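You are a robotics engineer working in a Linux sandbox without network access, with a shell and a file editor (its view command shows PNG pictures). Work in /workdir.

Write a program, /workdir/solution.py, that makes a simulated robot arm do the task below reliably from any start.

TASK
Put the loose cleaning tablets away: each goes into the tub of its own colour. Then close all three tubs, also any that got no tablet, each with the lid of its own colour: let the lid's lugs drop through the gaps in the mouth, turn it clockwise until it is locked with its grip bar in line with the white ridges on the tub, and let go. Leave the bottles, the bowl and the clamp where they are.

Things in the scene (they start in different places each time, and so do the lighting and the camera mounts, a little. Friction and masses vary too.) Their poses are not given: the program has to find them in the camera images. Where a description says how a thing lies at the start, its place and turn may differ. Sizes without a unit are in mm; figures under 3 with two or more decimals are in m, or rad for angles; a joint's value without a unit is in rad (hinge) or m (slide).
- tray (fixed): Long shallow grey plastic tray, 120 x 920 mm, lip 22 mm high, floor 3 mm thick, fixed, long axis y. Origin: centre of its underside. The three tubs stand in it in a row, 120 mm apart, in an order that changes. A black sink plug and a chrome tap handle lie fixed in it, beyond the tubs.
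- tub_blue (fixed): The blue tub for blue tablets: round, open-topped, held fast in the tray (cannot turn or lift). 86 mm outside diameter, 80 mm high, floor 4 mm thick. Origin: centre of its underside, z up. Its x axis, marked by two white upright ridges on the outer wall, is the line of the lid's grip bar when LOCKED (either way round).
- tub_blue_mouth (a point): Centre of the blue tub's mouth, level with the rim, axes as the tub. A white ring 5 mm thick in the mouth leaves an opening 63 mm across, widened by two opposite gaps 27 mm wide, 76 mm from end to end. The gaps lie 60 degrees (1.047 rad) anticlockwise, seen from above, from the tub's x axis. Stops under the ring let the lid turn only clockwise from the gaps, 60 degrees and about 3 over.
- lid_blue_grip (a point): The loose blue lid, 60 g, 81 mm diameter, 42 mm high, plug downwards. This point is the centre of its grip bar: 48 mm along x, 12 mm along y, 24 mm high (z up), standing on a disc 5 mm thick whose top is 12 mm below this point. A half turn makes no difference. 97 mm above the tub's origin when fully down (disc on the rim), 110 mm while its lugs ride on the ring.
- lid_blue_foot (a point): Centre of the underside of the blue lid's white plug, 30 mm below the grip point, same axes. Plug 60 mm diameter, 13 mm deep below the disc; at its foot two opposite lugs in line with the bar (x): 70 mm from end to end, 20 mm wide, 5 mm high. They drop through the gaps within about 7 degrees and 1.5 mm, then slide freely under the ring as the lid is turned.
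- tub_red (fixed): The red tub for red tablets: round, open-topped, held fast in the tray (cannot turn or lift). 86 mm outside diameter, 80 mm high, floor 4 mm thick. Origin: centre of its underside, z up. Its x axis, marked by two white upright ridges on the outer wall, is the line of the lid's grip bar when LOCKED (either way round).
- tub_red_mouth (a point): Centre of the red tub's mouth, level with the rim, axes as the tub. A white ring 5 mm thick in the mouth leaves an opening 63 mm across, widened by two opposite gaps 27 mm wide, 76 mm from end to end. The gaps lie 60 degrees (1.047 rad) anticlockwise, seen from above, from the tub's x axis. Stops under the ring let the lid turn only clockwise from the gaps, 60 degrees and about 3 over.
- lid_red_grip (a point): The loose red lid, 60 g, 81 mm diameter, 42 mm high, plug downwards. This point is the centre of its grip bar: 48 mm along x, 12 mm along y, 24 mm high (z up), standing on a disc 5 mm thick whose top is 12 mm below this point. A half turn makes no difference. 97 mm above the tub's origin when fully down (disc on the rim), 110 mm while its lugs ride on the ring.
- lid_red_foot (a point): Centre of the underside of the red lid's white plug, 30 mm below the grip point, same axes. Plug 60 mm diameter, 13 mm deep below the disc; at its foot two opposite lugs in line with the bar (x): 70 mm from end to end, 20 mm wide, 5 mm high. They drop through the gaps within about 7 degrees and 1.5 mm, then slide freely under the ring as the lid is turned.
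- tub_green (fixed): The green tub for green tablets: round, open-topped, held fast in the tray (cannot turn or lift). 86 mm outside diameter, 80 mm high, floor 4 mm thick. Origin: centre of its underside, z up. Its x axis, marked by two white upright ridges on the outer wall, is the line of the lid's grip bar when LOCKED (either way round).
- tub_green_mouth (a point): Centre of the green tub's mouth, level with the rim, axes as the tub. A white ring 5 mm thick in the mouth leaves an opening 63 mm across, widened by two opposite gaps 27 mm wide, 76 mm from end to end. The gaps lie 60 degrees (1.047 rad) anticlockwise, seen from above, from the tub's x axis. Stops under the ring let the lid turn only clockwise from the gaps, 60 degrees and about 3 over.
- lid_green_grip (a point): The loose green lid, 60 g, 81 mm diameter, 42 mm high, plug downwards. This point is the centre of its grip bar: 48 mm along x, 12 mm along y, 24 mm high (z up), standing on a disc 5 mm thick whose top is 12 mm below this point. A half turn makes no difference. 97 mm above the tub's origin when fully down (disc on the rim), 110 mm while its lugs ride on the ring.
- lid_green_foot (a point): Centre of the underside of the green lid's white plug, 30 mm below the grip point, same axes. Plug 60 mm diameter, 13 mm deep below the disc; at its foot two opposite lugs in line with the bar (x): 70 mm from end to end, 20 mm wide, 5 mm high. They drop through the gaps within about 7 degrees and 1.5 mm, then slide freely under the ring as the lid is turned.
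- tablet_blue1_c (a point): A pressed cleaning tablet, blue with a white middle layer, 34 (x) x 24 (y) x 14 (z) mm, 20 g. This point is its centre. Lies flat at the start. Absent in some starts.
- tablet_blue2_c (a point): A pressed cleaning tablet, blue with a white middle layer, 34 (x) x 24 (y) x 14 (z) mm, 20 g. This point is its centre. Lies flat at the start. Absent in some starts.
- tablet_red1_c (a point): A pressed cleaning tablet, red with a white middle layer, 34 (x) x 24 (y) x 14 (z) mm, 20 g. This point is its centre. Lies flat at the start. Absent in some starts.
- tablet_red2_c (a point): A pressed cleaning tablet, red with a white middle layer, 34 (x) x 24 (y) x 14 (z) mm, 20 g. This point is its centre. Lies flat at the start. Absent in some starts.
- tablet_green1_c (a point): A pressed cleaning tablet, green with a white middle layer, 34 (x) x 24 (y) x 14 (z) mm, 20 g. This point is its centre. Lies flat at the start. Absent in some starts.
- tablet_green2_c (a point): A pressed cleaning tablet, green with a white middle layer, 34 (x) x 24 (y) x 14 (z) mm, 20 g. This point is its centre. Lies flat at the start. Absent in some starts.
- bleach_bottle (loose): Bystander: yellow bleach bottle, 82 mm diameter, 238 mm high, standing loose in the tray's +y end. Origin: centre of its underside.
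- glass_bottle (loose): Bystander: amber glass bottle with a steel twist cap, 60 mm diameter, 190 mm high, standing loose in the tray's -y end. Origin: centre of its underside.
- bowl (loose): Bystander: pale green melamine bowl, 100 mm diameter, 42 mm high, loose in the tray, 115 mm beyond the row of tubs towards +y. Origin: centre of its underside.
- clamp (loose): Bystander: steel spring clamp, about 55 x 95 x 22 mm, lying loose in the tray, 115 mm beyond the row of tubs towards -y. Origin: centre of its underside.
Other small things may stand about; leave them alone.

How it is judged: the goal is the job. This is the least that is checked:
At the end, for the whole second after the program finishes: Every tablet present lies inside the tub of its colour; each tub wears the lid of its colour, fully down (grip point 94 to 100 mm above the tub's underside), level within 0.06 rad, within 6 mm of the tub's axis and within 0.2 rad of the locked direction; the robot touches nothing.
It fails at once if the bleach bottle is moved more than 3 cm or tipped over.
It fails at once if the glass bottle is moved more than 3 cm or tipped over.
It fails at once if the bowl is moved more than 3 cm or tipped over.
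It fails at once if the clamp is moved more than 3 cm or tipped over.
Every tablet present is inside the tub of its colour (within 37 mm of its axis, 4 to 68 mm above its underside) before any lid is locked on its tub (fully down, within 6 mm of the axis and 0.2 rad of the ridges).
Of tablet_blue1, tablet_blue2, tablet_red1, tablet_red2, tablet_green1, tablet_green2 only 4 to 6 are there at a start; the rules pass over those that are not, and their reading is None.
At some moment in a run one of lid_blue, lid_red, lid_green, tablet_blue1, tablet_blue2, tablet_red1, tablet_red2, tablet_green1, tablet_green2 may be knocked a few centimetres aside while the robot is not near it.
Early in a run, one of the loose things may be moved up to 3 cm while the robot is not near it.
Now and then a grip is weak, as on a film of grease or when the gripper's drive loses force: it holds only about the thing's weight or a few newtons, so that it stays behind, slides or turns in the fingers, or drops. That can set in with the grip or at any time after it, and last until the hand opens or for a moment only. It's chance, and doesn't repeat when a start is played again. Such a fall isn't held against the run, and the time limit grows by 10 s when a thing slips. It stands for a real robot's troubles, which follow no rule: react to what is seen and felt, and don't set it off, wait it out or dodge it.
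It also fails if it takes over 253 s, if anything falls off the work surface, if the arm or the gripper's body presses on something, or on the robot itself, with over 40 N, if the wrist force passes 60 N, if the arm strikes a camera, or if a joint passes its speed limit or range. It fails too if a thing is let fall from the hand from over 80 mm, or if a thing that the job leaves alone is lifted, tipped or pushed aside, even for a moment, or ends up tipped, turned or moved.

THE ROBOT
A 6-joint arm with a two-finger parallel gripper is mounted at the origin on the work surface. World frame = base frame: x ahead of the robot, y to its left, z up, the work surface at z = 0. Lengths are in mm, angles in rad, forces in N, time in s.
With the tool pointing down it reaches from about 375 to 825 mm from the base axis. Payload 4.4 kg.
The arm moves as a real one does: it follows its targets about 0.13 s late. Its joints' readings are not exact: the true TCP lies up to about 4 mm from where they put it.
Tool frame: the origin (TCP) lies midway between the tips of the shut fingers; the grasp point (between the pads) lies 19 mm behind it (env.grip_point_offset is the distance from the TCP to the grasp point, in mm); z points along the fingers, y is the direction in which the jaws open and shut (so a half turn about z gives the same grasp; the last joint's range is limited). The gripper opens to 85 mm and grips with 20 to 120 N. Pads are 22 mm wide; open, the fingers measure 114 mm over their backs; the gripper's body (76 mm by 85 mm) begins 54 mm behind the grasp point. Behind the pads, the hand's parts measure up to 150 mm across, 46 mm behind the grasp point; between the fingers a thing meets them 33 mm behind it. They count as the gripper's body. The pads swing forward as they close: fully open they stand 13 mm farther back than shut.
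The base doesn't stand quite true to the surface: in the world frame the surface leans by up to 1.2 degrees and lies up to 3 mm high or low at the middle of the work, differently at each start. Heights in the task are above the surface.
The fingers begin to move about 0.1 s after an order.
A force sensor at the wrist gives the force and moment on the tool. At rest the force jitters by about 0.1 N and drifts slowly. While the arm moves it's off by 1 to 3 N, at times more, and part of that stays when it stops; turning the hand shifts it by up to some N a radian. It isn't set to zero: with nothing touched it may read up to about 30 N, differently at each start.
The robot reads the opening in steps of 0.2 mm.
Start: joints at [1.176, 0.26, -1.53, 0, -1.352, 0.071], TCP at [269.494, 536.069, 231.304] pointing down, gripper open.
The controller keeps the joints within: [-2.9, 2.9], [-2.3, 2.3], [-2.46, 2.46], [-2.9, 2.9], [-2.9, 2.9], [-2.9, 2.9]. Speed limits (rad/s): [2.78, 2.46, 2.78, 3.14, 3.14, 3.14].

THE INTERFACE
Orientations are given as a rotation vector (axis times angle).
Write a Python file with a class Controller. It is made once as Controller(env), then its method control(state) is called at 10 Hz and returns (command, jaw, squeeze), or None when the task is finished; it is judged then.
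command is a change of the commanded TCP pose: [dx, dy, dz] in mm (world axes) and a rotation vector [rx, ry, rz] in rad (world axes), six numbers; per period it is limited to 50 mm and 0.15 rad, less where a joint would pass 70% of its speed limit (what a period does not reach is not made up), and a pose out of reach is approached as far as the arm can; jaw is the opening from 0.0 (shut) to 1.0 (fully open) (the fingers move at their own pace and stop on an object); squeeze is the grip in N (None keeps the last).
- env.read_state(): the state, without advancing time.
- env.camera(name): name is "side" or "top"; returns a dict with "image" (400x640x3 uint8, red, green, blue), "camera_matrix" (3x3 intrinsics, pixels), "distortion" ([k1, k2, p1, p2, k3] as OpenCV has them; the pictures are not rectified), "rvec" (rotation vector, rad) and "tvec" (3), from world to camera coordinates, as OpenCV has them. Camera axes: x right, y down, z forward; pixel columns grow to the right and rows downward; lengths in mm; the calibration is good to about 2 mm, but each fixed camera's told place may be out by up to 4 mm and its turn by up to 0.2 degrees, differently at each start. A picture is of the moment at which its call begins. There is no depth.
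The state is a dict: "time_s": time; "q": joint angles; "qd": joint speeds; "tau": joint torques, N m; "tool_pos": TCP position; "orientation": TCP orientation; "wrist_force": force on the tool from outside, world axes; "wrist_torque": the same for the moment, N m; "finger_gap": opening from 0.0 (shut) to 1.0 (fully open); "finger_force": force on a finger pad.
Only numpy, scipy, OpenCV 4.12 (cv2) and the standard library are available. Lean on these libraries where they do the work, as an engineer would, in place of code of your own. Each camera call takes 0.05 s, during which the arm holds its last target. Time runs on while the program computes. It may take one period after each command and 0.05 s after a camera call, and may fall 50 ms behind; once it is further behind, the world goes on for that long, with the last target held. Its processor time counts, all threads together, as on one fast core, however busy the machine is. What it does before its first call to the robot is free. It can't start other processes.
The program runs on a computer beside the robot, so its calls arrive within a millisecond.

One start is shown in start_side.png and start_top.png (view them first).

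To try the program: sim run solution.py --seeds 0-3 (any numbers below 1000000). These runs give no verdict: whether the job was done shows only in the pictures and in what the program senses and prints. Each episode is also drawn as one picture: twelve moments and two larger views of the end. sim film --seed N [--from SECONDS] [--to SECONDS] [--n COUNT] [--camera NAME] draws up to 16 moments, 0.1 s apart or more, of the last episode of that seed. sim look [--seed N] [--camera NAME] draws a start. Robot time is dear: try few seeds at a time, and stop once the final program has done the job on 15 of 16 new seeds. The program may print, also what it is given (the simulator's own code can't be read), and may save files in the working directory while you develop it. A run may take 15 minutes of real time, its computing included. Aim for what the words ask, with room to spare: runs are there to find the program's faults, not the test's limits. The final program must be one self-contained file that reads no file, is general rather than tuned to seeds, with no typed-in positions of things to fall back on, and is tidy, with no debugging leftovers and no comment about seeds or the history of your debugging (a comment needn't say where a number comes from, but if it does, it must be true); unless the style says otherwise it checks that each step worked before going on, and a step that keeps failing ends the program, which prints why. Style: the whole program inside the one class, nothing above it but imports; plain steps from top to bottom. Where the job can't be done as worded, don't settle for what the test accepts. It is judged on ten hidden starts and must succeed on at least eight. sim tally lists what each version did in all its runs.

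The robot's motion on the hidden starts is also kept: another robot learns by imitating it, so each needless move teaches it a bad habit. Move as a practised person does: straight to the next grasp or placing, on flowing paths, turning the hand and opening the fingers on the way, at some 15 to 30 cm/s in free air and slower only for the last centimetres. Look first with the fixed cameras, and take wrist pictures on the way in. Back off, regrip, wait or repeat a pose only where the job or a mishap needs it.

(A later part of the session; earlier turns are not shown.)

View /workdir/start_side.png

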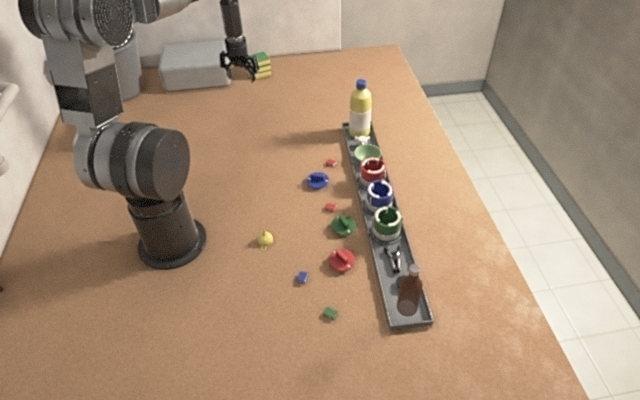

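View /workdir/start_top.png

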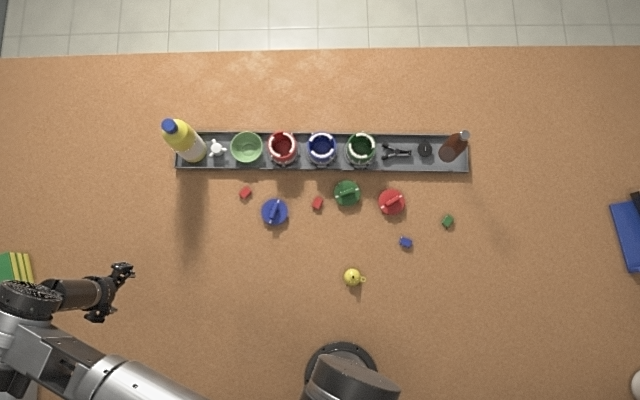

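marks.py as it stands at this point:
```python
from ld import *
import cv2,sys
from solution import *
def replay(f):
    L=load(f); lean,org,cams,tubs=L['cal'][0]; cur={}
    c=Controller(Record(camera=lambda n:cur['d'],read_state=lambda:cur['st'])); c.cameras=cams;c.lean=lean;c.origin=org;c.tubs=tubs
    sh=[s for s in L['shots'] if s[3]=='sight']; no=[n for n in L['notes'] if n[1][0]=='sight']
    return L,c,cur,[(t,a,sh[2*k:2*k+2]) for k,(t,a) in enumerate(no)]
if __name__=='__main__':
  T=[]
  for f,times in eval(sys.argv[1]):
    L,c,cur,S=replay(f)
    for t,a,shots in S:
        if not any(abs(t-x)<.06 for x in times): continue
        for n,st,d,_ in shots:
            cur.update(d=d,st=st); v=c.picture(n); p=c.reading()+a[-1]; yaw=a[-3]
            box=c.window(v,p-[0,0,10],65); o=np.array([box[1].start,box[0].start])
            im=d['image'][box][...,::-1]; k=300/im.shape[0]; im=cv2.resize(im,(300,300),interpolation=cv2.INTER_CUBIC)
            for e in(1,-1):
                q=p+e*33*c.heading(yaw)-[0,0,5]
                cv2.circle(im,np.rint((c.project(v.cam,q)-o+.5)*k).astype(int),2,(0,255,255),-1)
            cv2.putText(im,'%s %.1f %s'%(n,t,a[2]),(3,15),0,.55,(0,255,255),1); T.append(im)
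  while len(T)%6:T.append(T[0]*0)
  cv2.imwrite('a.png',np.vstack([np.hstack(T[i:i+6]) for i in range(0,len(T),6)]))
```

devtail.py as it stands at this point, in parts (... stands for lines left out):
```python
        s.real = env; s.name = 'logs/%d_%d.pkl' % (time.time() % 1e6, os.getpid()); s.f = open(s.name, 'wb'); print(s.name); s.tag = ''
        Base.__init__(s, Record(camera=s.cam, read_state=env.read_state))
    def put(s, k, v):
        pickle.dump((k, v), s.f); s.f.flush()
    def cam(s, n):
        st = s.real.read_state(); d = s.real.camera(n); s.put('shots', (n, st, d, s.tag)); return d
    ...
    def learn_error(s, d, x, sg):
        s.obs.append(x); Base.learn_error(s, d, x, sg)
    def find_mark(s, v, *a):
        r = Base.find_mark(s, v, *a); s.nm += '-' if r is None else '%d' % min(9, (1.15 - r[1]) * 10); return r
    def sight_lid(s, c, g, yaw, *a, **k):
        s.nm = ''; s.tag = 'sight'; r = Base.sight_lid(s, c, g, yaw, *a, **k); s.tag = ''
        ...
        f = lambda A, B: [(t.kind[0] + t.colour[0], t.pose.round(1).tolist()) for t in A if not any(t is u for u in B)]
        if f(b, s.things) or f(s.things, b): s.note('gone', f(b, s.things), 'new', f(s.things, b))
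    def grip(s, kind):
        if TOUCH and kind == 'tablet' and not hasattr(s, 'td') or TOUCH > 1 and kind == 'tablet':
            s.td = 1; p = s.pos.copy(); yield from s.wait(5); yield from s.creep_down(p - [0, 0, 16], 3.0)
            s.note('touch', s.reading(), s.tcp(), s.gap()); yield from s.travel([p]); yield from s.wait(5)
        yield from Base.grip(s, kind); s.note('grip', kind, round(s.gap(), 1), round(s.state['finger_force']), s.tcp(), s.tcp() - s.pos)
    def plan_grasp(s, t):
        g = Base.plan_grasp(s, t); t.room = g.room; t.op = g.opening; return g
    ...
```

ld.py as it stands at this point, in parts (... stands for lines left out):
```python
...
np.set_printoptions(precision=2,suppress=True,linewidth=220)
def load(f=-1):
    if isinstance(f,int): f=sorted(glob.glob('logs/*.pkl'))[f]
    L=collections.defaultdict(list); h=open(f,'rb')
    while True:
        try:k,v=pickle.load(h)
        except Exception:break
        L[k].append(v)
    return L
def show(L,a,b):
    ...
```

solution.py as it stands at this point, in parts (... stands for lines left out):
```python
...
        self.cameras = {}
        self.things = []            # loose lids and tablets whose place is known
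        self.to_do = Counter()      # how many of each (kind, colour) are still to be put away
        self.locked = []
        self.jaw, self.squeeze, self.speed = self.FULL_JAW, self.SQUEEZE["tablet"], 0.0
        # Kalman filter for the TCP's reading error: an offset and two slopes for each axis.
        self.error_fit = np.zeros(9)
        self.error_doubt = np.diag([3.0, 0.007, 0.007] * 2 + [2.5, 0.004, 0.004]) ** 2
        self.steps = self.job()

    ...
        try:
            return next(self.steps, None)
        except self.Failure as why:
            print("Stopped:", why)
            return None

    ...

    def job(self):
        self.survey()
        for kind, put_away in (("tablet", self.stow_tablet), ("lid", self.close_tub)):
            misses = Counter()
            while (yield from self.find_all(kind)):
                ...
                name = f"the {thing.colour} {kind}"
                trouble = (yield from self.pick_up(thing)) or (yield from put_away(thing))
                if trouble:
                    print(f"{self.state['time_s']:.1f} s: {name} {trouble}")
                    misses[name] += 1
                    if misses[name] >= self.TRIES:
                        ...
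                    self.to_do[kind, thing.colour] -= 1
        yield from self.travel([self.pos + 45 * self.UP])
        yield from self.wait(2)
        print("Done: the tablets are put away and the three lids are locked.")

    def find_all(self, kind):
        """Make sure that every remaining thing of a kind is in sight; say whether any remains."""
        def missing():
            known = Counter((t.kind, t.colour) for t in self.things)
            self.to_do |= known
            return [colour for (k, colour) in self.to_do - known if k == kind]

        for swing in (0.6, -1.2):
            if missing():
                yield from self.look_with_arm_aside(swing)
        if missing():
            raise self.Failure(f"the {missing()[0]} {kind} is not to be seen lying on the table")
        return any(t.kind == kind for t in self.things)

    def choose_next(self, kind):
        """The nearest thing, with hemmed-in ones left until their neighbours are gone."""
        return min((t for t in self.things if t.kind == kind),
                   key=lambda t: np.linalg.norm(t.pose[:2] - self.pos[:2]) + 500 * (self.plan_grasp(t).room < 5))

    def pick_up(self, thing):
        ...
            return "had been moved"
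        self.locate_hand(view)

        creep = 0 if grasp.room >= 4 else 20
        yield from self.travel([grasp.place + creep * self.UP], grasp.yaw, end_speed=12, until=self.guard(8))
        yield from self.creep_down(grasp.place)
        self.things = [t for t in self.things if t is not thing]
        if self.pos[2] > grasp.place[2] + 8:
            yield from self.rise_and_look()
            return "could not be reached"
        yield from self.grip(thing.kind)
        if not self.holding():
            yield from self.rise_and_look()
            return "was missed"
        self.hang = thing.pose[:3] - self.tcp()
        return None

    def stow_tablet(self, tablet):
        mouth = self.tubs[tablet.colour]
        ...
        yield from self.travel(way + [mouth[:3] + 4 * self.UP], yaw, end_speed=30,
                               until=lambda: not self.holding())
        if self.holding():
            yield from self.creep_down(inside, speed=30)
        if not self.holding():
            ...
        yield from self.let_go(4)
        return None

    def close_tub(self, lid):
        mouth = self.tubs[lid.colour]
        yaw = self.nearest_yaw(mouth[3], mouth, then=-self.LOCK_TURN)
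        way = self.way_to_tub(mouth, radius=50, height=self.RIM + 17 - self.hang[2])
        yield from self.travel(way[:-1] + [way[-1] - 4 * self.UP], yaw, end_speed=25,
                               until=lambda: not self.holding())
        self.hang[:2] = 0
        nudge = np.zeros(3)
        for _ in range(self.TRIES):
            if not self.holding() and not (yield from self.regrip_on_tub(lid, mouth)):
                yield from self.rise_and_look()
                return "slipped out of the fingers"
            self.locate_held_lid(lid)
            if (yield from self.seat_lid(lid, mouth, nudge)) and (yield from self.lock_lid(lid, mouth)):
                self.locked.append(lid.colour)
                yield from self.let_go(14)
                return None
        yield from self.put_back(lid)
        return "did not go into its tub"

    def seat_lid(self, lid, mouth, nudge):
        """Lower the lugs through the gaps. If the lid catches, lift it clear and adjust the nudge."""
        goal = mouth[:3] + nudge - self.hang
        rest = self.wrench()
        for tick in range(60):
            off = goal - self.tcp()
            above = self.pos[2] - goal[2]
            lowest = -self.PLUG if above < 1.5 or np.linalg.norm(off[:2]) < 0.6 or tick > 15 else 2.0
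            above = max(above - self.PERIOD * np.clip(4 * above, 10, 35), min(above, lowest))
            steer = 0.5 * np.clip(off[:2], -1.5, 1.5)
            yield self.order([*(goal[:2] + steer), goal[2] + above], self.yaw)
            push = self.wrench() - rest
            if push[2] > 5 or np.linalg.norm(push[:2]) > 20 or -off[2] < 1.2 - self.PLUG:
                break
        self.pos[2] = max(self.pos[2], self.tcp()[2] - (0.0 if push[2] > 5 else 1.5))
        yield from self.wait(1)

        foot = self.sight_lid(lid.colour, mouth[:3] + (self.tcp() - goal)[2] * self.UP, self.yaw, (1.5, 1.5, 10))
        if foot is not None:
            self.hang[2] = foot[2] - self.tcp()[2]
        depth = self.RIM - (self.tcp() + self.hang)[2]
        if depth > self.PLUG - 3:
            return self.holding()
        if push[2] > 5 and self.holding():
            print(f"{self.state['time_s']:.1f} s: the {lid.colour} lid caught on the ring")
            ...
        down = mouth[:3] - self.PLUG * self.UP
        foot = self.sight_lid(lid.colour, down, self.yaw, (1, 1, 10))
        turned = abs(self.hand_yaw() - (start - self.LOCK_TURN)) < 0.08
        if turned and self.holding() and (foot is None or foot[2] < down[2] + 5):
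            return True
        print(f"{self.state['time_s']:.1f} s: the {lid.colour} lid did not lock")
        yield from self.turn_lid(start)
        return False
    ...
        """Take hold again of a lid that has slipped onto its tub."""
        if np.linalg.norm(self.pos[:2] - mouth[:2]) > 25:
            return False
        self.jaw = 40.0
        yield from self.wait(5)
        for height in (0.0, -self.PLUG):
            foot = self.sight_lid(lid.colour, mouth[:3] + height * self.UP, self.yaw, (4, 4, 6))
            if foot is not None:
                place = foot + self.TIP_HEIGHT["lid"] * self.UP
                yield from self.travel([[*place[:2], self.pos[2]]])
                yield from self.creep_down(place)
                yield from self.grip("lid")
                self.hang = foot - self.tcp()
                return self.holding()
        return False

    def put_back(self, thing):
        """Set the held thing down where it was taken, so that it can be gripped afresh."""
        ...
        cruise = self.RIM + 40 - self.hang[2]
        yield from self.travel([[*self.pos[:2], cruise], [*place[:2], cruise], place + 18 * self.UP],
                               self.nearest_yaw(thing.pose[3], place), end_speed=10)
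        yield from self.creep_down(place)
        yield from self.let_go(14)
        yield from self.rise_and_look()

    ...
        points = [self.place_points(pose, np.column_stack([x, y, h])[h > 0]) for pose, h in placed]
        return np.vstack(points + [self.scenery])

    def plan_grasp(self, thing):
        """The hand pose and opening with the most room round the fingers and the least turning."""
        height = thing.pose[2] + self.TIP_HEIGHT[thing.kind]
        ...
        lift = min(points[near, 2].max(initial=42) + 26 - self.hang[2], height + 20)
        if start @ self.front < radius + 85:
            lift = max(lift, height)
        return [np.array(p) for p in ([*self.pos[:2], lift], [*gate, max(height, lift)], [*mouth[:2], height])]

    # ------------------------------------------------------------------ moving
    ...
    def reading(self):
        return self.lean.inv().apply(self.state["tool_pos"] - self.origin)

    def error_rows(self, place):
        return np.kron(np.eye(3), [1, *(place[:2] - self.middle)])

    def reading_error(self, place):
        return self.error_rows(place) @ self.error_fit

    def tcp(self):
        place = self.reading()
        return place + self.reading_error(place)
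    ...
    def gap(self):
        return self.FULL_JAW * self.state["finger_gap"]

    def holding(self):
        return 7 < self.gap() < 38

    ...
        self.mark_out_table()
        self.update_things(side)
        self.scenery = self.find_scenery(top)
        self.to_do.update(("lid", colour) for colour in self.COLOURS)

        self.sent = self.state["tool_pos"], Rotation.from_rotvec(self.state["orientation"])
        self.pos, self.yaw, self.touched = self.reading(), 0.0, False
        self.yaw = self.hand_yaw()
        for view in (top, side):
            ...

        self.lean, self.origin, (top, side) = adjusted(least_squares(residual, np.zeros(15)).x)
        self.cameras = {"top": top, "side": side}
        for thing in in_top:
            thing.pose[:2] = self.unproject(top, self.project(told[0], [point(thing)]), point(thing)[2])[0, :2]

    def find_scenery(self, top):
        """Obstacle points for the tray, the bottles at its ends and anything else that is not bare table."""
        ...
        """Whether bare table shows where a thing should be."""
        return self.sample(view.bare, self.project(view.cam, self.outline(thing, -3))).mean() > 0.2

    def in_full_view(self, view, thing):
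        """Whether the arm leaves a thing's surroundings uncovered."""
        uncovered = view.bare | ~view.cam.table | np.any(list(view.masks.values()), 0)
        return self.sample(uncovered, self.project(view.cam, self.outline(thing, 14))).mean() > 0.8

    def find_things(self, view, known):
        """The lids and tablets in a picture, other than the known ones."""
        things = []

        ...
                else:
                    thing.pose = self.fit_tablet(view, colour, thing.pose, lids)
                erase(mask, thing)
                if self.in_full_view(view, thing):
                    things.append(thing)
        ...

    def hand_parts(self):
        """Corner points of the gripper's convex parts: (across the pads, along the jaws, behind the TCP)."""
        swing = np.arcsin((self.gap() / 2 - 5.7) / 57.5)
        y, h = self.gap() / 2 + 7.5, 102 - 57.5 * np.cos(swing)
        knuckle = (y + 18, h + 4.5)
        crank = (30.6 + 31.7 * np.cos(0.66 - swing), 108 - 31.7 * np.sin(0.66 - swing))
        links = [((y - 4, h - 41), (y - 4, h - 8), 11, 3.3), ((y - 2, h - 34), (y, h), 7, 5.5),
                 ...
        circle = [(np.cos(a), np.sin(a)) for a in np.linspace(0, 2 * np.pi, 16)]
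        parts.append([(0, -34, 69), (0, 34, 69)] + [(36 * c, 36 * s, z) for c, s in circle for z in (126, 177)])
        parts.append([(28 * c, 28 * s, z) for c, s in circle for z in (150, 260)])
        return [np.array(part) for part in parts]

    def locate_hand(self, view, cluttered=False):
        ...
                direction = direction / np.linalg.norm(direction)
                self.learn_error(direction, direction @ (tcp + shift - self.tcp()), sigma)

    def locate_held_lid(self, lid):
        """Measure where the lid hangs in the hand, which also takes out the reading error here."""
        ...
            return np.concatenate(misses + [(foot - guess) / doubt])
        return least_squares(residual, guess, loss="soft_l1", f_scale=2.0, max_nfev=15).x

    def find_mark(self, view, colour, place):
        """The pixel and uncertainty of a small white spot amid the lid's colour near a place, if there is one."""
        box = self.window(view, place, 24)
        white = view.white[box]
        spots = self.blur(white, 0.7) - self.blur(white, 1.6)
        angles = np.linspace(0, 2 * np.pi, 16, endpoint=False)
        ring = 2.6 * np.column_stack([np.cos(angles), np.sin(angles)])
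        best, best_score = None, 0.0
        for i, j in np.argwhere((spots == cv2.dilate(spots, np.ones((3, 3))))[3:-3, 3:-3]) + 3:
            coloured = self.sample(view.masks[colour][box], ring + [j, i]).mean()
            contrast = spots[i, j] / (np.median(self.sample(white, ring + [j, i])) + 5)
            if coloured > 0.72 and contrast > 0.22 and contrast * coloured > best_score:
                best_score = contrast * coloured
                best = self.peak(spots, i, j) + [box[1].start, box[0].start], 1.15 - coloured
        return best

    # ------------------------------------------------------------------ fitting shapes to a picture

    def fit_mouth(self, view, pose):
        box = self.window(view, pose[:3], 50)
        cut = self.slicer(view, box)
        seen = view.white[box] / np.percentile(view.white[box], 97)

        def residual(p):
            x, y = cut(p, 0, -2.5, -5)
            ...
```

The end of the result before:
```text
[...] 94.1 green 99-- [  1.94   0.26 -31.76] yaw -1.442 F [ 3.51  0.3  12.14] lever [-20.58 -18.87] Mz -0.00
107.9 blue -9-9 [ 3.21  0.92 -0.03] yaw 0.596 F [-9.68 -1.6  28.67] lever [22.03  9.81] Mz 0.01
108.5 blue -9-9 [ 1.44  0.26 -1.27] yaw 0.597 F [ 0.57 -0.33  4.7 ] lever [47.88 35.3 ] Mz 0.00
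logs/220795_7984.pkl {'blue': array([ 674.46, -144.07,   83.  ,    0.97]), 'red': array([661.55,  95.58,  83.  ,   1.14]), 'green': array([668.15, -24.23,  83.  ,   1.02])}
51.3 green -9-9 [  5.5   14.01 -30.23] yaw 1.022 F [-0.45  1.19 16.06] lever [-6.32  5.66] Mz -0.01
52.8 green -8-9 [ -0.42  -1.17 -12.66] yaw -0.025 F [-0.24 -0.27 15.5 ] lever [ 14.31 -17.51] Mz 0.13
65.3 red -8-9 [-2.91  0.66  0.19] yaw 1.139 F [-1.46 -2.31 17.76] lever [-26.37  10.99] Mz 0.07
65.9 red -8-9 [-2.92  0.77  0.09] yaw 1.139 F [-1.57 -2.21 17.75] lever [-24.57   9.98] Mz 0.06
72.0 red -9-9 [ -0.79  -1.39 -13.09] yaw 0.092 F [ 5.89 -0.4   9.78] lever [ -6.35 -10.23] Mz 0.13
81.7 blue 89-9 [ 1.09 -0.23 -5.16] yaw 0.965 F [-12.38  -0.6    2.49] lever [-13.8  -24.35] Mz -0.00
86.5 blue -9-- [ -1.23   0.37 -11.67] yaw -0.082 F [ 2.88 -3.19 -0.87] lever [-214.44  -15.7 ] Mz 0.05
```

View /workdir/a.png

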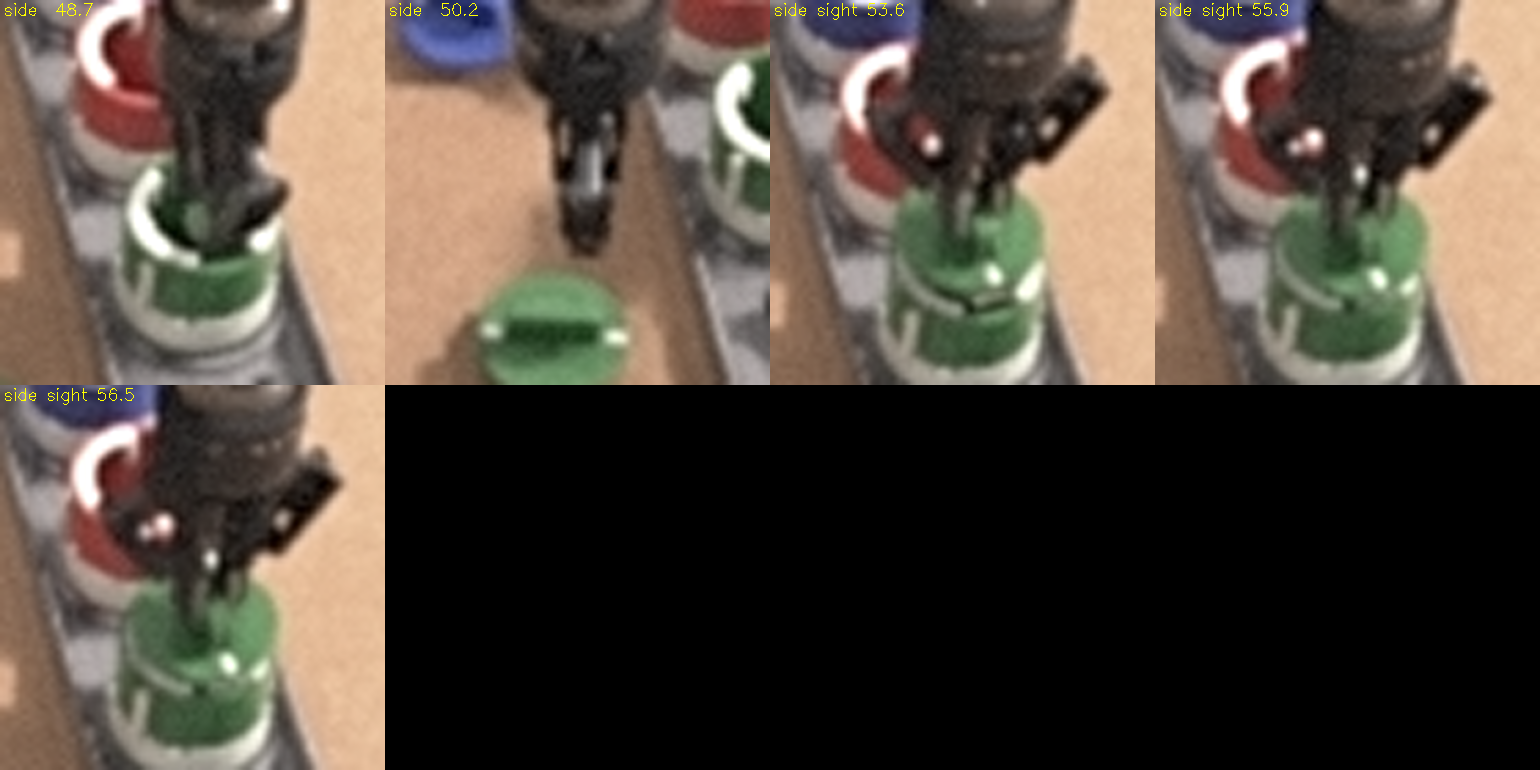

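```bash
cd /workdir; cat > ed.py <<'E'
import re
s=open('solution.py').read()
def rep(a,b):
    global s
    assert s.count(a)==1,(s.count(a),a); s=s.replace(a,b)
def method(name,new):
    global s
    m=re.search(r'^    def %s\(.*?(?=^    (def |@|# ---)|\Z)'%name,s,re.S|re.M); assert m,name
    s=s[:m.start()]+(new.strip('\n')+'\n\n' if new else '')+s[m.end():]
def save(): open('solution.py','w').write(s.rstrip('\n')+'\n')
E
cat > e1.py <<'E'
from ed import *
rep('''an offset and two slopes for each axis.
        self.error_fit = np.zeros(9)
        self.error_doubt = np.diag([3.0, 0.007, 0.007] * 2 + [2.5, 0.004, 0.004]) ** 2''','''an offset and two slopes for each axis,
        # and a radial and a tangential part that turn with the arm.
        self.error_fit = np.zeros(11)
        self.error_doubt = np.diag([2.5, 0.004, 0.004] * 2 + [2.5, 0.005, 0.003] + [3.0, 1.5]) ** 2''')
method('error_rows','''
    def error_rows(self, place):
        bearing = np.arctan2(place[1], place[0])
        return np.column_stack([np.kron(np.eye(3), [1, *(place[:2] - self.middle)]),
                                self.heading(bearing), self.heading(bearing + np.pi / 2)])
''')
rep('return [np.array(part) for part in parts]','return [np.array(part) + 2 * self.UP for part in parts]')
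method('find_all','''
    def find_all(self, kind):
        """Make sure that every remaining thing of a kind is in sight; say whether any remains."""
        def missing():
            known = Counter((t.kind, t.colour) for t in self.things)
            return [colour for (k, colour) in self.to_do - known if k == kind]

        for swing in (0.6, -1.2):
            if missing():
                yield from self.look_with_arm_aside(swing)
        for colour in missing():
            if (kind, colour) != self.lost_at_tub:
                raise self.Failure(f"the {colour} {kind} is not to be seen lying on the table")
            self.say(f"the {colour} {kind} is not on the table; it is taken to have fallen into its tub")
            self.to_do[kind, colour] -= 1
        self.lost_at_tub = None
        return any(t.kind == kind for t in self.things)
''')
rep('''        self.locked = []
''','''        self.locked = []
        self.lost_at_tub = None     # (kind, colour) of a tablet that slipped at the edge of its tub
        self.touched = False
''')
rep('self.pos, self.yaw, self.touched = self.reading(), 0.0, False','self.pos, self.yaw = self.reading(), 0.0')
rep('''print(f"{self.state['time_s']:.1f} s: {name} {trouble}")''','self.say(f"{name} {trouble}")')
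rep('''print("Done: the tablets''','''self.say("done: the tablets''')
rep('lids are locked.")\n','''lids are locked")

    def say(self, text):
        print(f"{self.state['time_s']:.1f} s: {text}")
''')
rep('print("Stopped:", why)','self.say(f"stopped: {why}")')
rep('''        self.to_do.update(("lid", colour) for colour in self.COLOURS)
''','''        self.to_do = Counter((t.kind, t.colour) for t in self.things) | Counter(("lid", c) for c in self.COLOURS)
''')
rep('''        creep = 0 if grasp.room >= 4 else 20
        yield from self.travel([grasp.place + creep * self.UP], grasp.yaw, end_speed=12, until=self.guard(8))
        yield from self.creep_down(grasp.place)
        self.things = [t for t in self.things if t is not thing]
        if self.pos[2] > grasp.place[2] + 8:
            yield from self.rise_and_look()
            return "could not be reached"
        yield from self.grip(thing.kind)
        if not self.holding():
            yield from self.rise_and_look()
            return "was missed"
''','''        creep = 0 if grasp.room >= 4 else 20
        yield from self.travel([grasp.place + creep * self.UP], grasp.yaw, end_speed=12, until=self.guard(8))
        yield from self.creep_down(grasp.place, speed=7)
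        self.things = [t for t in self.things if t is not thing]
        if self.pos[2] > grasp.place[2] + 8:
            yield from self.rise_and_look()
            return "could not be reached"
        if thing.kind == "tablet" and thing.pose[2] == 0 and self.height_doubt() > 1.5:
            yield from self.touch_table(grasp.place)
        yield from self.grip(thing.kind)
        if not self.holding():
            yield from self.rise_and_look()
            return "was missed"
''')
rep('''        yield from self.creep_down(grasp.place, speed=7)
''','''        yield from self.creep_down(grasp.place, speed=7)
''')
method('stow_tablet','''
    def touch_table(self, place):
        """Find the table's height with the open fingertips, which the cameras do not give well enough."""
        met = yield from self.creep_down(place - 19 * self.UP, speed=4.5, limit=4)
        if met:
            self.learn_error(self.UP, -self.pad_pivot()[1] + 44.3 - self.tcp()[2], 0.4)
        yield from self.travel([place], end_speed=20)
        yield from self.wait(1)

    def stow_tablet(self, tablet):
        mouth = self.tubs[tablet.colour]
        wide = self.gap() > 29
        yaw = self.nearest_yaw(mouth[3] + np.pi / 2, mouth) if wide else self.yaw
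        way = self.way_to_tub(mouth, radius=25, height=self.RIM + 24)
        yield from self.travel(way + [mouth[:3] + 28 * self.UP, mouth[:3] + 4 * self.UP], yaw, end_speed=28,
                               until=lambda: not self.holding())
        if self.holding():
            yield from self.creep_down(mouth[:3] - (11 if wide else 18) * self.UP, speed=28)
        off_axis = np.linalg.norm(self.tcp()[:2] - mouth[:2])
        if not self.holding() and off_axis > 6:
            if off_axis < 45:
                self.lost_at_tub = tablet.kind, tablet.colour
            yield from self.rise_and_look(tablet)
            return "slipped out of the fingers"
        if self.holding() and self.tcp()[2] > self.RIM - 3:
            yield from self.put_back(tablet)
            return "caught on the tub's mouth"
        yield from self.let_go(4)
        return None
''')
method('close_tub','''
    def close_tub(self, lid):
        mouth = self.tubs[lid.colour]
        yaw = self.nearest_yaw(mouth[3], mouth, then=-self.LOCK_TURN)
        self.hang[:2] = 0
        # The joints stick when they reverse. The descent therefore starts a little too far out and
        # short of the tub, so that the last corrections go the way the joints already move.
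        bearing = np.arctan2(mouth[1], mouth[0])
        swing = np.sign(bearing - np.arctan2(self.pos[1], self.pos[0]))
        lead = 2.5 * self.heading(bearing) - 2.5 * swing * self.heading(bearing + np.pi / 2)
        above = mouth[:3] + lead - self.hang
        way = self.way_to_tub(mouth, radius=50, height=above[2] + 22)
        yield from self.travel(way + [above + 40 * self.UP, above + 12 * self.UP], yaw, end_speed=10, until=lambda: (
            not self.holding() or np.linalg.norm(self.pos - above) < 27))

        nudge = np.zeros(3)
        for _ in range(self.TRIES):
            if not self.holding() and not (yield from self.regrip_on_tub(lid, mouth)):
                yield from self.rise_and_look(lid)
                return "slipped out of the fingers"
            if (self.tcp() + self.hang)[2] > self.RIM + 8:
                self.locate_held_lid(lid, doubt=(2, 2, 1))
            push = yield from self.lower_lid(mouth[:3] + nudge)
            if not self.holding():
                continue
            self.locate_held_lid(lid, doubt=(1, 1, 6))
            foot = self.tcp() + self.hang
            if foot[2] > self.RIM - self.PLUG + 3:
                if push[2] > 3:
                    self.say(f"the {lid.colour} lid caught on the ring")
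                    nudge += self.way_off_ring(push, foot - mouth[:3])
                    yield from self.travel([mouth[:3] + lead + 20 * self.UP - self.hang, ], end_speed=25)
            elif self.tcp()[2] > self.RIM + self.DISC - 2:
                # Only fingertips lower than a disc riding on the ring prove that the lugs are through.
                self.say(f"the {lid.colour} lid has slid in the fingers")
                yield from self.regrip_on_tub(lid, mouth)
            elif (yield from self.lock_lid(lid, mouth)):
                self.locked.append(lid.colour)
                yield from self.let_go(14)
                return None
        yield from self.put_back(lid)
        return "did not go into its tub"
''')
rep('- self.hang, ], end','- self.hang], end')
method('seat_lid','''
    def lower_lid(self, mouth):
        """Lower the lid in one steady move, slowest where it may meet the ring or the rim. Returns the wrench felt."""
        goal = mouth - self.hang
        start = self.pos - goal
        height, rest, give = start[2], self.wrench(), np.zeros(3)
        if height < -4:
            goal[:2], start[:2] = self.pos[:2], 0
        for tick in range(80):
            through = self.tcp()[2] - goal[2] < -2
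            speed = min(15, 5 + 3 * (height + self.PLUG)) if through else 5 + 1.2 * max(height, 0)
            height = max(height - speed * self.PERIOD, 0.3 - self.PLUG)
            share = np.clip((height - 2) / max(start[2] - 2, 1), 0, 1)
            yield self.order([*(goal + share * start + give)[:2], goal[2] + height], self.yaw)
            if height > 8:
                rest = self.wrench()
            push = self.wrench() - rest
            give += 0.03 * (push[:3] - np.clip(push[:3], -3, 3))
            if push[2] > min(4.5 + 0.6 * np.linalg.norm(push[:2]), 15) or not self.holding():
                self.pos[2] = self.tcp()[2] + 0.3
                break
            if self.tcp()[2] - goal[2] < 1.5 - self.PLUG:
                break
        yield from self.wait(1)
        return self.wrench() - rest

    def way_off_ring(self, push, offset):
        """A step away from the side on which the lid rests, unless its seen offset explains the miss."""
        moment = 1000 * push[3:] + np.cross((self.SENSOR - self.hang[2]) * self.UP, push[:3])
        away = np.array([moment[1], -moment[0], 0.0])
        away /= np.linalg.norm(away) + 1e-6
        return away * np.clip(2.2 + away @ offset, 0.4, 1.5)
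''')
rep('''        if turned and self.holding() and (foot''','''        if turned and 7 < self.gap() < 14 and (foot''')
rep('''print(f"{self.state['time_s']:.1f} s: the {lid.colour} lid did not lock")''','''self.say(f"the {lid.colour} lid did not lock")''')
rep('''        self.jaw = 40.0
        yield from self.wait(5)
        for height in (0.0, -self.PLUG):
            foot = self.sight_lid(lid.colour, mouth[:3] + height * self.UP, self.yaw, (4, 4, 6))
            if foot is not None:
                place = foot + self.TIP_HEIGHT["lid"] * self.UP
                yield from self.travel([[*place[:2], self.pos[2]]])
                yield from self.creep_down(place)
                yield from self.grip("lid")
                self.hang = foot - self.tcp()
                return self.holding()
        return False
''','''        self.jaw = 36.0
        yield from self.wait(5)
        for height in (0.0, -self.PLUG):
            foot = self.sight_lid(lid.colour, mouth[:3] + height * self.UP, self.yaw, (3, 3, 6))
            if foot is not None:
                place = foot + self.TIP_HEIGHT["lid"] * self.UP
                yield from self.travel([[*place[:2], self.pos[2]]])
                yield from self.creep_down(place, speed=7)
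                yield from self.grip("lid")
                self.hang = foot - self.tcp()
                return self.holding()
        return False
''')
rep('''            if (self.tcp() + self.hang)[2] > self.RIM + 8:
                self.locate''','''            if -3 < (self.tcp() + self.hang)[2] - self.RIM < 12:
                yield from self.travel([mouth[:3] + lead + 20 * self.UP - self.hang], end_speed=25)
            if (self.tcp() + self.hang)[2] > self.RIM:
                self.locate''')
rep('''                if push[2] > 3:
                    self.say(f"the {lid.colour} lid caught on the ring")
                    nudge += self.way_off_ring(push, foot - mouth[:3])
                    yield from self.travel([mouth[:3] + lead + 20 * self.UP - self.hang], end_speed=25)
''','''                if push[2] > 3:
                    self.say(f"the {lid.colour} lid caught on the ring")
                    nudge += self.way_off_ring(push, foot - mouth[:3] - nudge)
                    yield from self.lift_lid(mouth, lead)
''')
rep('''                yield from self.travel([mouth[:3] + lead + 20 * self.UP - self.hang], end_speed=25)
''','''                yield from self.lift_lid(mouth, lead)
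''')
rep('''    def way_off_ring(''','''    def lift_lid(self, mouth, lead):
        """Back up to where a new descent can start."""
        above = mouth[:3] + lead + 20 * self.UP - self.hang
        yield from self.travel([[*self.pos[:2], above[2] - 6], above], end_speed=25)

    def way_off_ring(''')
rep('''        yield from self.creep_down(place)
        yield from self.let_go(14)
        yield from self.rise_and_look()''','''        yield from self.creep_down(place, speed=7)
        self.jaw = self.gap() + 14
        yield from self.wait(3)
        yield from self.rise_and_look()''')
method('rise_and_look','''
    def rise_and_look(self, lost=None):
        """Lift the empty hand out of the line of sight and look for what it left or lost."""
        high = self.tcp()[2] > 75
        if lost and not high:
            self.things.append(lost)
        yield from self.travel([[*self.pos[:2], max(self.pos[2], self.cruise_height())]], jaw=40.0)
        yield from self.wait(2)
        # What has fallen far may lie on its side, which misleads the side camera.
        for name in ("top",) if lost and high and lost.kind == "tablet" else ("side", "top"):
            self.update_things(self.picture(name))
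''')
rep("return [np.array(p) for p in ([*self.pos[:2], lift], [*gate, max(height, lift)], [*mouth[:2], height])]","return [[*self.pos[:2], lift], [*gate, max(height, lift)]]")
method('creep_down','''
    def creep_down(self, place, speed, limit=6):
        """Finish a descent slowly. Stops on contact and says whether there was one."""
        if not self.touched:
            contact = self.guard(limit)
            while self.pos[2] > place[2] + 0.01 and not contact():
                yield self.order([*place[:2], max(place[2], self.pos[2] - speed * self.PERIOD)], self.yaw)
        met, self.touched = self.touched, False
        yield from self.wait(1)
        return met
''')
rep('''    def tcp(self):''','''    def height_doubt(self):
        row = self.error_rows(self.pos)[2]
        return np.sqrt(row @ self.error_doubt @ row)

    def tcp(self):''')
rep('''    def holding(self):''','''    def pad_pivot(self):
        """Where a pad's link ends (along the jaws, behind the TCP), and the link's swing."""
        swing = np.arcsin((self.gap() / 2 - 5.7) / 57.5)
        return self.gap() / 2 + 7.5, 102 - 57.5 * np.cos(swing), swing

    def holding(self):''')
rep('''        swing = np.arcsin((self.gap() / 2 - 5.7) / 57.5)
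        y, h = self.gap() / 2 + 7.5, 102 - 57.5 * np.cos(swing)
''','''        y, h, swing = self.pad_pivot()
''')
rep("self.learn_error(self.UP, -self.pad_pivot()[1] + 44.3 - self.tcp()[2], 0.4)","tips = self.tcp()[2] + self.pad_pivot()[1] - 44.3\n            self.learn_error(self.UP, -tips, 0.4)")
rep('''        for thing in in_top:
            thing.pose[:2] = self.unproject(top, self.project(told[0], [point(thing)]), point(thing)[2])[0, :2]
''','''        for things, old, new in zip((in_top, in_side), told, (top, side)):
            for thing in things:
                thing.pose[:2] = self.unproject(new, self.project(old, [point(thing)]), point(thing)[2])[0, :2]
        for a, b in pairs:
            if a.kind == "tub":
                a.pose[:2] = (a.pose[:2] + b.pose[:2]) / 2
''')
method('in_full_view','''
    def in_full_view(self, view, thing):
        """Whether the arm leaves a thing and its surroundings uncovered."""
        coloured = cv2.dilate(np.any(list(view.masks.values()), 0).astype(np.uint8), np.ones((5, 5))) > 0
        uncovered = view.bare | ~view.cam.table | coloured
        return self.sample(uncovered, self.project(view.cam, self.outline(thing, 12))).mean() > 0.9
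''')
method('locate_held_lid','''
    def locate_held_lid(self, lid, doubt):
        """Measure where the lid hangs in the hand, which also takes out the reading error here."""
        foot = self.sight_lid(lid.colour, self.tcp() + self.hang, self.hand_yaw(), doubt, held=True)
        if foot is not None:
            self.hang = foot - self.tcp()
''')
method('sight_lid','''
    def sight_lid(self, colour, guess, yaw, doubt, held=False):
        """A lid's foot, from its white marks in both cameras, or None if no mark is seen.

        The doubt about the guess settles what one camera alone cannot tell.
        """
        start = self.tcp()
        shots = [(self.picture(name), held * (self.tcp() - start)) for name in ("side", "top")]
        sightings = []
        for (view, moved), end in product(shots, (1, -1)):
            outward = end * self.heading(yaw)
            offset = self.MARK * outward + self.DISC * self.UP + moved
            to_camera = view.cam.at - guess
            behind_bar = outward @ to_camera < -0.3 * np.linalg.norm(to_camera)
            if not behind_bar and (mark := self.find_mark(view, colour, guess + offset)):
                sightings.append((view.cam, offset, *mark))
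        if not sightings:
            return None
        if len({id(cam) for cam, *_ in sightings}) > 1:
            doubt = np.maximum(doubt, 3)

        def residual(foot):
            misses = [(self.project(cam, foot + offset) - pixel) / sigma for cam, offset, pixel, sigma in sightings]
            return np.concatenate(misses + [(foot - guess) / doubt])
        return least_squares(residual, guess, loss="soft_l1", f_scale=2.0, max_nfev=15).x + shots[-1][1]
''')
method('find_mark','''
    def find_mark(self, view, colour, place):
        """The pixel and uncertainty of a small white spot amid the lid's colour near a place, if there is one."""
        box = self.window(view, place, 20)
        corner = np.array([box[1].start, box[0].start])
        white = self.blur(view.white[box], 0.6)
        angles = np.linspace(0, 2 * np.pi, 16, endpoint=False)
        circle = 2.6 * np.column_stack([np.cos(angles), np.sin(angles)])
        best, best_score = None, 0.0
        for i, j in np.argwhere((white == cv2.dilate(white, np.ones((3, 3))))[3:-3, 3:-3]) + 3:
            spot = self.peak(white, i, j)
            around = self.sample(white, spot + circle)
            rise = white[i, j] - np.median(around)
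            contrast = rise / (np.median(around) + 5)
            coloured = self.sample(view.masks[colour][box], spot + circle).mean()
            # The white lug and the ring show just below a mark, but as streaks.
            streak = max(around[0], around[8]) > white[i, j] - 0.45 * rise
            distance = np.linalg.norm(spot + corner - self.project(view.cam, place))
            score = min(contrast, 0.8) * np.exp(-(distance / 2.5) ** 2)
            if contrast > 0.42 and coloured > 0.55 and distance < 3.5 and not streak and score > best_score:
                best, best_score = (spot + corner, 0.15 + 0.5 * (1 - coloured) + 0.4 * max(0.8 - contrast, 0)), score
        return best
''')
save()
E
python3 e1.py; python3 - <<'E'
s=open('/workdir/devtail.py').read()
s=s.replace("        pickle.dump((k, v), s.f); s.f.flush()","        if s.f.tell() > 3e7: s.part = getattr(s, 'part', 0) + 1; s.f = open(s.name + '.%02d' % s.part, 'wb')\n        pickle.dump((k, v), s.f); s.f.flush()")
s=s.replace("(1.15 - r[1]) * 10","r[1] * 10")
a=s.index("        if TOUCH and"); b=s.index("        yield from Base.grip")
s=s[:a]+s[b:]
s=s.replace("    def plan_grasp","""    def touch_table(s, p):
        s.obs = []; yield from Base.touch_table(s, p); s.note('touch', np.array(s.obs), s.reading_error(s.pos))
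    def lower_lid(s, m):
        g = Base.lower_lid(s, m); at = None
        while True:
            try: c = next(g)
            except StopIteration as e: s.note('lowered', 'at ring', at, 'F', e.value[:3], 'nudge', m[:2] - min(s.tubs.values(), key=lambda t: np.linalg.norm(t[:2] - m[:2]))[:2]); return e.value
            if (s.tcp() + s.hang - m)[2] > 0 or at is None: at = s.tcp() + s.hang - m
            yield c
    def plan_grasp""")
open('/workdir/devtail.py','w').write(s)
s=open('/workdir/ld.py').read()
s=s.replace("""h=open(f,'rb')
    while True:
        try:k,v=pickle.load(h)
        except Exception:break
        L[k].append(v)""","""
    for g in sorted(glob.glob(f+'*')):
      h=open(g,'rb')
      while True:
        try:k,v=pickle.load(h)
        except Exception:break
        L[k].append(v)""")
open('/workdir/ld.py','w').write(s)
E
cat > m4.py <<'E'
from marks import *
import sys
for f in sys.argv[1:]:
  L,c,cur,S=replay(f); print(f)
  for t,a,shots in S:
    if '7982' in f and 86<t<100: continue
    D={n:(st,d) for n,st,d,_ in shots}
    def cam(n): return D[n][1]
    it=iter([D['side'][0],D['top'][0]]); c.env=Record(camera=cam,read_state=lambda:next(it)); c.state=D['side'][0]; c.middle=np.zeros(2); c.error_fit[[0,3,6]]=a[-1]; c.yaw=a[-3]
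    out=''
    for dz in (0,-6,6):
        it=iter([D['side'][0],D['top'][0]]); c.state=D['side'][0]
        nm=[]; fm=Controller.find_mark; c.find_mark=lambda *x:(nm.append(fm(c,*x)),nm[-1])[1]
        r=c.sight_lid(a[1],c.tcp()-[0,0,23+dz],c.hand_yaw(),(2,2,1) if dz==0 else (1,1,6),True)
        out+=' %5s %s'%(''.join('-' if m is None else '%d'%(m[1]*10) for m in nm),None if r is None else (r-c.tcp()).round(1))
    print('%.1f %.2f'%(t,a[-3]),out)
E
python3 m4.py logs/*.pkl; python3 -c "
from ld import *
L=load('oldlogs/'+sorted(__import__('os').listdir('oldlogs'))[0])
S=[s[0] for s in L['states']]; s=min(S,key=lambda s:s['q'][2]); print(s['q'],s['tool_pos'],np.hypot(*s['tool_pos'][:2]))
for s in S[::25]: print(s['q'][[1,2,4]],np.hypot(*s['tool_pos'][:2]).round(),s['tool_pos'][2].round())"
```

```text
logs/220794_7983.pkl
60.1 0.37    2-1 [ -1.2  -1.4 -22. ]   2-1 [ -1.3  -1.4 -21.7]   2-1 [ -1.1  -1.4 -22.1]
61.1 0.37    1-1 [ -1.   -2.1 -26.5]   1-1 [ -0.9  -2.1 -26.7]   1-1 [ -0.9  -2.1 -26.9]
61.8 0.37    1-1 [ -1.3  -2.2 -26.4]   1-1 [ -1.3  -2.1 -26.5]   1-1 [ -1.2  -2.1 -26.7]
63.9 0.37    1-1 [ -1.4  -1.8 -26. ]   1-1 [ -1.4  -1.8 -26.1]   1-1 [ -1.4  -1.8 -26.2]
65.4 -0.68   23-- [ -0.6  -1.9 -23.4]  23-- [ -0.1  -0.2 -25.5]  23-- [  0.   0. -26.]
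72.1 0.49    3-1 [ -1.2  -2.7 -23.4]   3-1 [ -1.2  -2.8 -23.1]   3-1 [ -1.1  -2.7 -23.8]
74.8 0.49    2-1 [  0.1  -1.5 -24.1]   2-1 [  0.1  -1.6 -24. ]   2-1 [  0.2  -1.5 -24.4]
75.5 0.49    --1 [  0.4  -1.  -23. ]   --1 [ -0.2  -1.  -20.4]   --1 [  0.6  -0.8 -24.1]
77.8 0.49    1-1 [  1.3  -0.4 -24. ]   1-1 [  1.3  -0.4 -24. ]   1-1 [  1.3  -0.4 -24.2]
79.3 -0.56   43-1 [  0.6   0.1 -22.6]  43-1 [  0.5   0.1 -22.2]  43-1 [  0.6   0.2 -22.9]
85.5 1.18    2-2 [  0.3  -1.8 -23. ]   2-2 [  0.2  -1.8 -22.8]   2-2 [  0.3  -1.8 -23.2]
87.0 1.18    2-2 [ -0.   -2.8 -21.6]   2-2 [ -0.1  -2.9 -21.1]   2-2 [ -0.   -2.8 -21.6]
88.5 0.14   -2-- [ -1.   -0.8 -23.2]  -2-- [ -0.5  -0.1 -24.3]  -2-- [ -0.4   0.3 -25.2]
90.0 1.17    1-3 [ -0.6  -3.5 -20.9]   1-3 [ -0.7  -3.7 -20.5]   1-3 [ -0.6  -3.5 -20.9]
90.3 1.18    2-2 [ -0.7  -4.3 -20.4]   2-2 [ -0.8  -4.5 -19.9]   2-2 [ -0.7  -4.3 -20.3]
90.4 1.18    1-1 [  0.3  -2.9 -21.4]   1-1 [  0.2  -2.9 -21.3]   1-1 [  0.3  -2.9 -21.4]
91.3 1.18    2-1 [  0.1  -3.  -21.6]   2-1 [ -0.   -3.  -21.3]   2-1 [  0.1  -3.  -21.6]
91.4 1.18    2-2 [ -0.6  -3.4 -21. ]   2-2 [ -0.7  -3.5 -20.6]   2-2 [ -0.6  -3.4 -21. ]
91.7 1.18    2-1 [ -0.4  -3.3 -20.7]   2-1 [ -0.5  -3.4 -20.4]   2-1 [ -0.4  -3.4 -20.7]
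93.2 0.14   -2-- [ -0.2  -0.  -23. ]  -2-- [ -0.2  -0.1 -22.7]  -2-- [ -0.1   0.2 -23.6]
logs/220795_7982.pkl
53.7 -1.44    1-- [  0.1  -3.4 -23.5]   1-- [  1.   -0.6 -27.2]   1-- [  1.1  -0.3 -27.7]
56.0 -1.44    1-- [  0.1  -3.  -23.5]   1-- [  0.9  -0.6 -26.7]   1-- [  1.   -0.3 -27.2]
56.6 -1.44    1-- [  0.2  -3.1 -23.5]   1-- [  1.   -0.6 -26.6]   1-- [  1.1  -0.3 -27.2]
59.2 -1.44    1-- [  0.9  -2.9 -23.4]   1-- [  1.5  -0.8 -26.2]   1-- [  1.7  -0.4 -26.8]
59.8 -1.44    1-- [  0.7  -2.9 -23.4]   1-- [  1.4  -0.7 -26.2]   1-- [  1.5  -0.4 -26.8]
62.3 -1.44    1-- [  0.8  -2.8 -23.4]   1-- [  1.4  -0.8 -26. ]   1-- [  1.6  -0.4 -26.6]
62.9 -1.44    1-- [  0.6  -3.2 -23.4]   1-- [  1.3  -0.7 -26.6]   1-- [  1.4  -0.4 -27.2]
65.4 -1.44    1-- [ -0.6  -2.8 -23.5]   1-- [  0.3  -0.4 -26.7]   1-- [  0.4  -0.1 -27.2]
66.0 -1.44    1-- [ -0.2  -3.4 -23.5]   1-- [  0.7  -0.6 -27.3]   1-- [  0.8  -0.3 -27.8]
68.5 -1.44    1-- [  0.5  -3.2 -23.5]   1-- [  1.2  -0.7 -26.7]   1-- [  1.3  -0.4 -27.2]
69.3 -1.76    12- [  3.4  -4.3 -22.6]   12- [  3.4  -4.4 -22.5]   12- [  3.5  -4.3 -22.7]
80.7 -1.44    1-- [ -0.6  -3.4 -23.6]   1-- [  0.4  -0.4 -27.6]   1-- [  0.5  -0.2 -28.1]
83.3 -1.44    1-- [ -0.4  -3.3 -23.5]   1-- [  0.6  -0.5 -27.2]   1-- [  0.7  -0.2 -27.7]
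83.9 -1.44    1-- [ -0.8  -3.  -23.5]   1-- [  0.2  -0.4 -27.2]   1-- [  0.3  -0.1 -27.7]
85.8 -1.44    1-- [ -1.   -3.9 -23.6]   1-- [  0.2  -0.4 -28.4]   1-- [  0.4  -0.1 -28.8]
105.3 0.59    2-1 [ -3.5  -8.2 -24.3]   --2 [0.9 3.7 4.9]   2-1 [ -3.4  -8.1 -24.7]
107.9 0.60    1-1 [ -3.1  -7.6 -24.6]   1-1 [ -3.1  -7.6 -24.6]   1-1 [ -3.1  -7.6 -24.8]
108.5 0.60    1-1 [ -1.8  -6.7 -26.9]   --1 [ -0.6  -6.2 -29. ]   1-1 [ -1.6  -6.6 -27.3]
109.6 0.60    1-1 [ -3.   -7.3 -25.2]   --1 [ -0.8  -6.5 -34.1]   1-1 [ -3.   -7.2 -25.4]
110.2 0.60    2-1 [ -3.3  -7.5 -24.7]   --1 [ -0.8  -6.8 -34.2]   2-1 [ -3.2  -7.4 -25.1]
logs/220795_7984.pkl
47.4 1.02    2-1 [ -0.2  -0.9 -23. ]   2-1 [ -0.2  -0.9 -22.8]   2-1 [ -0.1  -0.9 -23.2]
48.8 1.02    2-1 [  0.3  -0.4 -23.3]   2-1 [  0.2  -0.4 -23.1]   2-1 [  0.4  -0.4 -23.6]
48.9 1.02    2-1 [  0.3  -0.3 -24.3]   2-1 [  0.3  -0.3 -24.3]   2-1 [  0.4  -0.3 -24.7]
51.3 1.02    1-1 [ -0.3  -1.3 -22.2]   1-1 [ -0.3  -1.3 -22. ]   1-1 [ -0.3  -1.3 -22.3]
52.8 -0.03   32-1 [  0.5  -0.3 -22.9]  32-1 [  0.4  -0.3 -22.7]  32-1 [  0.5  -0.3 -23. ]
58.8 1.14    2-1 [  0.7  -0.2 -21.8]   2-1 [  0.6  -0.3 -21.3]   2-1 [  0.8  -0.2 -21.9]
60.1 1.14    3-1 [  1.3  -0.5 -22.5]   3-1 [  1.2  -0.5 -22. ]   3-1 [  1.4  -0.4 -22.8]
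61.6 0.09   -3-1 [  1.7   0.3 -21.7]  -3-1 [  1.5   0.2 -21.1]  -3-1 [  1.7   0.3 -21.8]
63.1 1.13    4-1 [  1.2  -0.7 -23.3]   4-1 [  1.   -0.8 -22.8]   4-1 [  1.4  -0.7 -24.1]
65.3 1.14    3-1 [  1.1  -0.4 -23.1]   3-1 [  1.   -0.4 -22.7]   3-1 [  1.2  -0.3 -23.7]
65.9 1.14    4-1 [  1.1  -0.2 -23.4]   4-1 [  1.   -0.3 -22.9]   4-1 [  1.3  -0.2 -24.1]
67.9 1.14    2-1 [  1.   -0.8 -21.4]   2-1 [  0.9  -0.9 -20.9]   2-1 [  1.   -0.8 -21.5]
68.5 1.14    3-1 [  2.    0.7 -23.1]   3-1 [  1.9   0.6 -22.7]   3-1 [  2.1   0.7 -23.5]
70.5 1.14    1-1 [  0.7  -0.3 -22.2]   1-1 [  0.7  -0.4 -22. ]   1-1 [  0.7  -0.3 -22.2]
72.0 0.09   -2-1 [  1.8  -0.3 -22. ]  -2-1 [  1.7  -0.3 -21.6]  -2-1 [  1.9  -0.2 -22.1]
79.0 0.96    1-1 [ -0.8  -2.1 -22.6]   1-1 [ -0.9  -2.2 -22.4]   1-1 [ -0.8  -2.1 -22.6]
81.7 0.96    1-1 [ -0.9  -2.1 -23.1]   1-1 [ -1.   -2.1 -23. ]   1-1 [ -0.9  -2.1 -23.2]
82.4 0.97    1-1 [  0.1  -0.7 -25.3]   1-1 [  0.1  -0.7 -25.4]   1-1 [  0.2  -0.6 -25.5]
85.0 0.96    1-1 [ -0.2  -0.8 -25.1]   1-1 [ -0.2  -0.8 -25.1]   1-1 [ -0.2  -0.8 -25.3]
86.5 -0.08   41-- [ -0.8  -1.4 -23.3]   41- [ -0.3  -0.1 -25. ]  41-- [ -0.2   0.2 -25.5]
[-0.37 -0.08 -2.33  0.02 -0.9  -2.12] [ 325.27 -165.35   28.89] 364.88748964116684
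[ 0.26 -1.53 -1.35] 600.0 231.0
[ 0.12 -2.17 -0.84] 435.0 11.0
[ 0.15 -2.17 -0.81] 436.0 0.0
[ 0.58 -1.38 -1.17] 686.0 95.0
[ 0.26 -1.76 -1.12] 565.0 122.0
[ 0.32 -1.96 -0.86] 510.0 2.0
[ 0.35 -1.66 -1.11] 601.0 111.0
[ 0.27 -1.74 -1.12] 570.0 121.0
[ 0.21 -1.89 -1.03] 525.0 87.0
[ 0.54 -1.47 -1.14] 655.0 81.0
[ 0.45 -1.74 -0.95] 582.0 17.0
[ 0.47 -1.75 -0.93] 581.0 4.0
[ 0.43 -1.74 -0.98] 576.0 27.0
[ 0.6  -1.38 -1.15] 687.0 81.0
[ 0.31 -1.7  -1.13] 583.0 119.0
[ 0.53 -1.63 -0.97] 617.0 13.0
[ 0.55 -1.64 -0.96] 615.0 1.0
[ 0.55 -1.64 -0.96] 614.0 2.0
[ 0.49 -1.47 -1.17] 656.0 112.0
[ 0.32 -1.62 -1.19] 603.0 148.0
[ 0.2  -2.05 -0.9 ] 476.0 27.0
[ 0.49 -1.45 -1.19] 658.0 121.0
[ 0.5  -1.46 -1.17] 658.0 111.0
[ 0.51 -1.47 -1.16] 658.0 102.0
[ 0.43 -1.49 -1.2 ] 647.0 144.0
[ 0.3  -1.91 -0.94] 526.0 33.0
[ 0.55 -1.37 -1.21] 681.0 124.0
[ 0.56 -1.38 -1.19] 681.0 112.0
[-0.12 -2.1  -1.15] 430.0 145.0
[-0.15 -2.32 -0.97] 364.0 57.0
[ 0.4  -1.57 -1.17] 621.0 127.0
[ 0.5  -1.46 -1.18] 656.0 111.0
[ 0.51 -1.47 -1.16] 657.0 105.0
[ 0.51 -1.47 -1.17] 655.0 105.0
```

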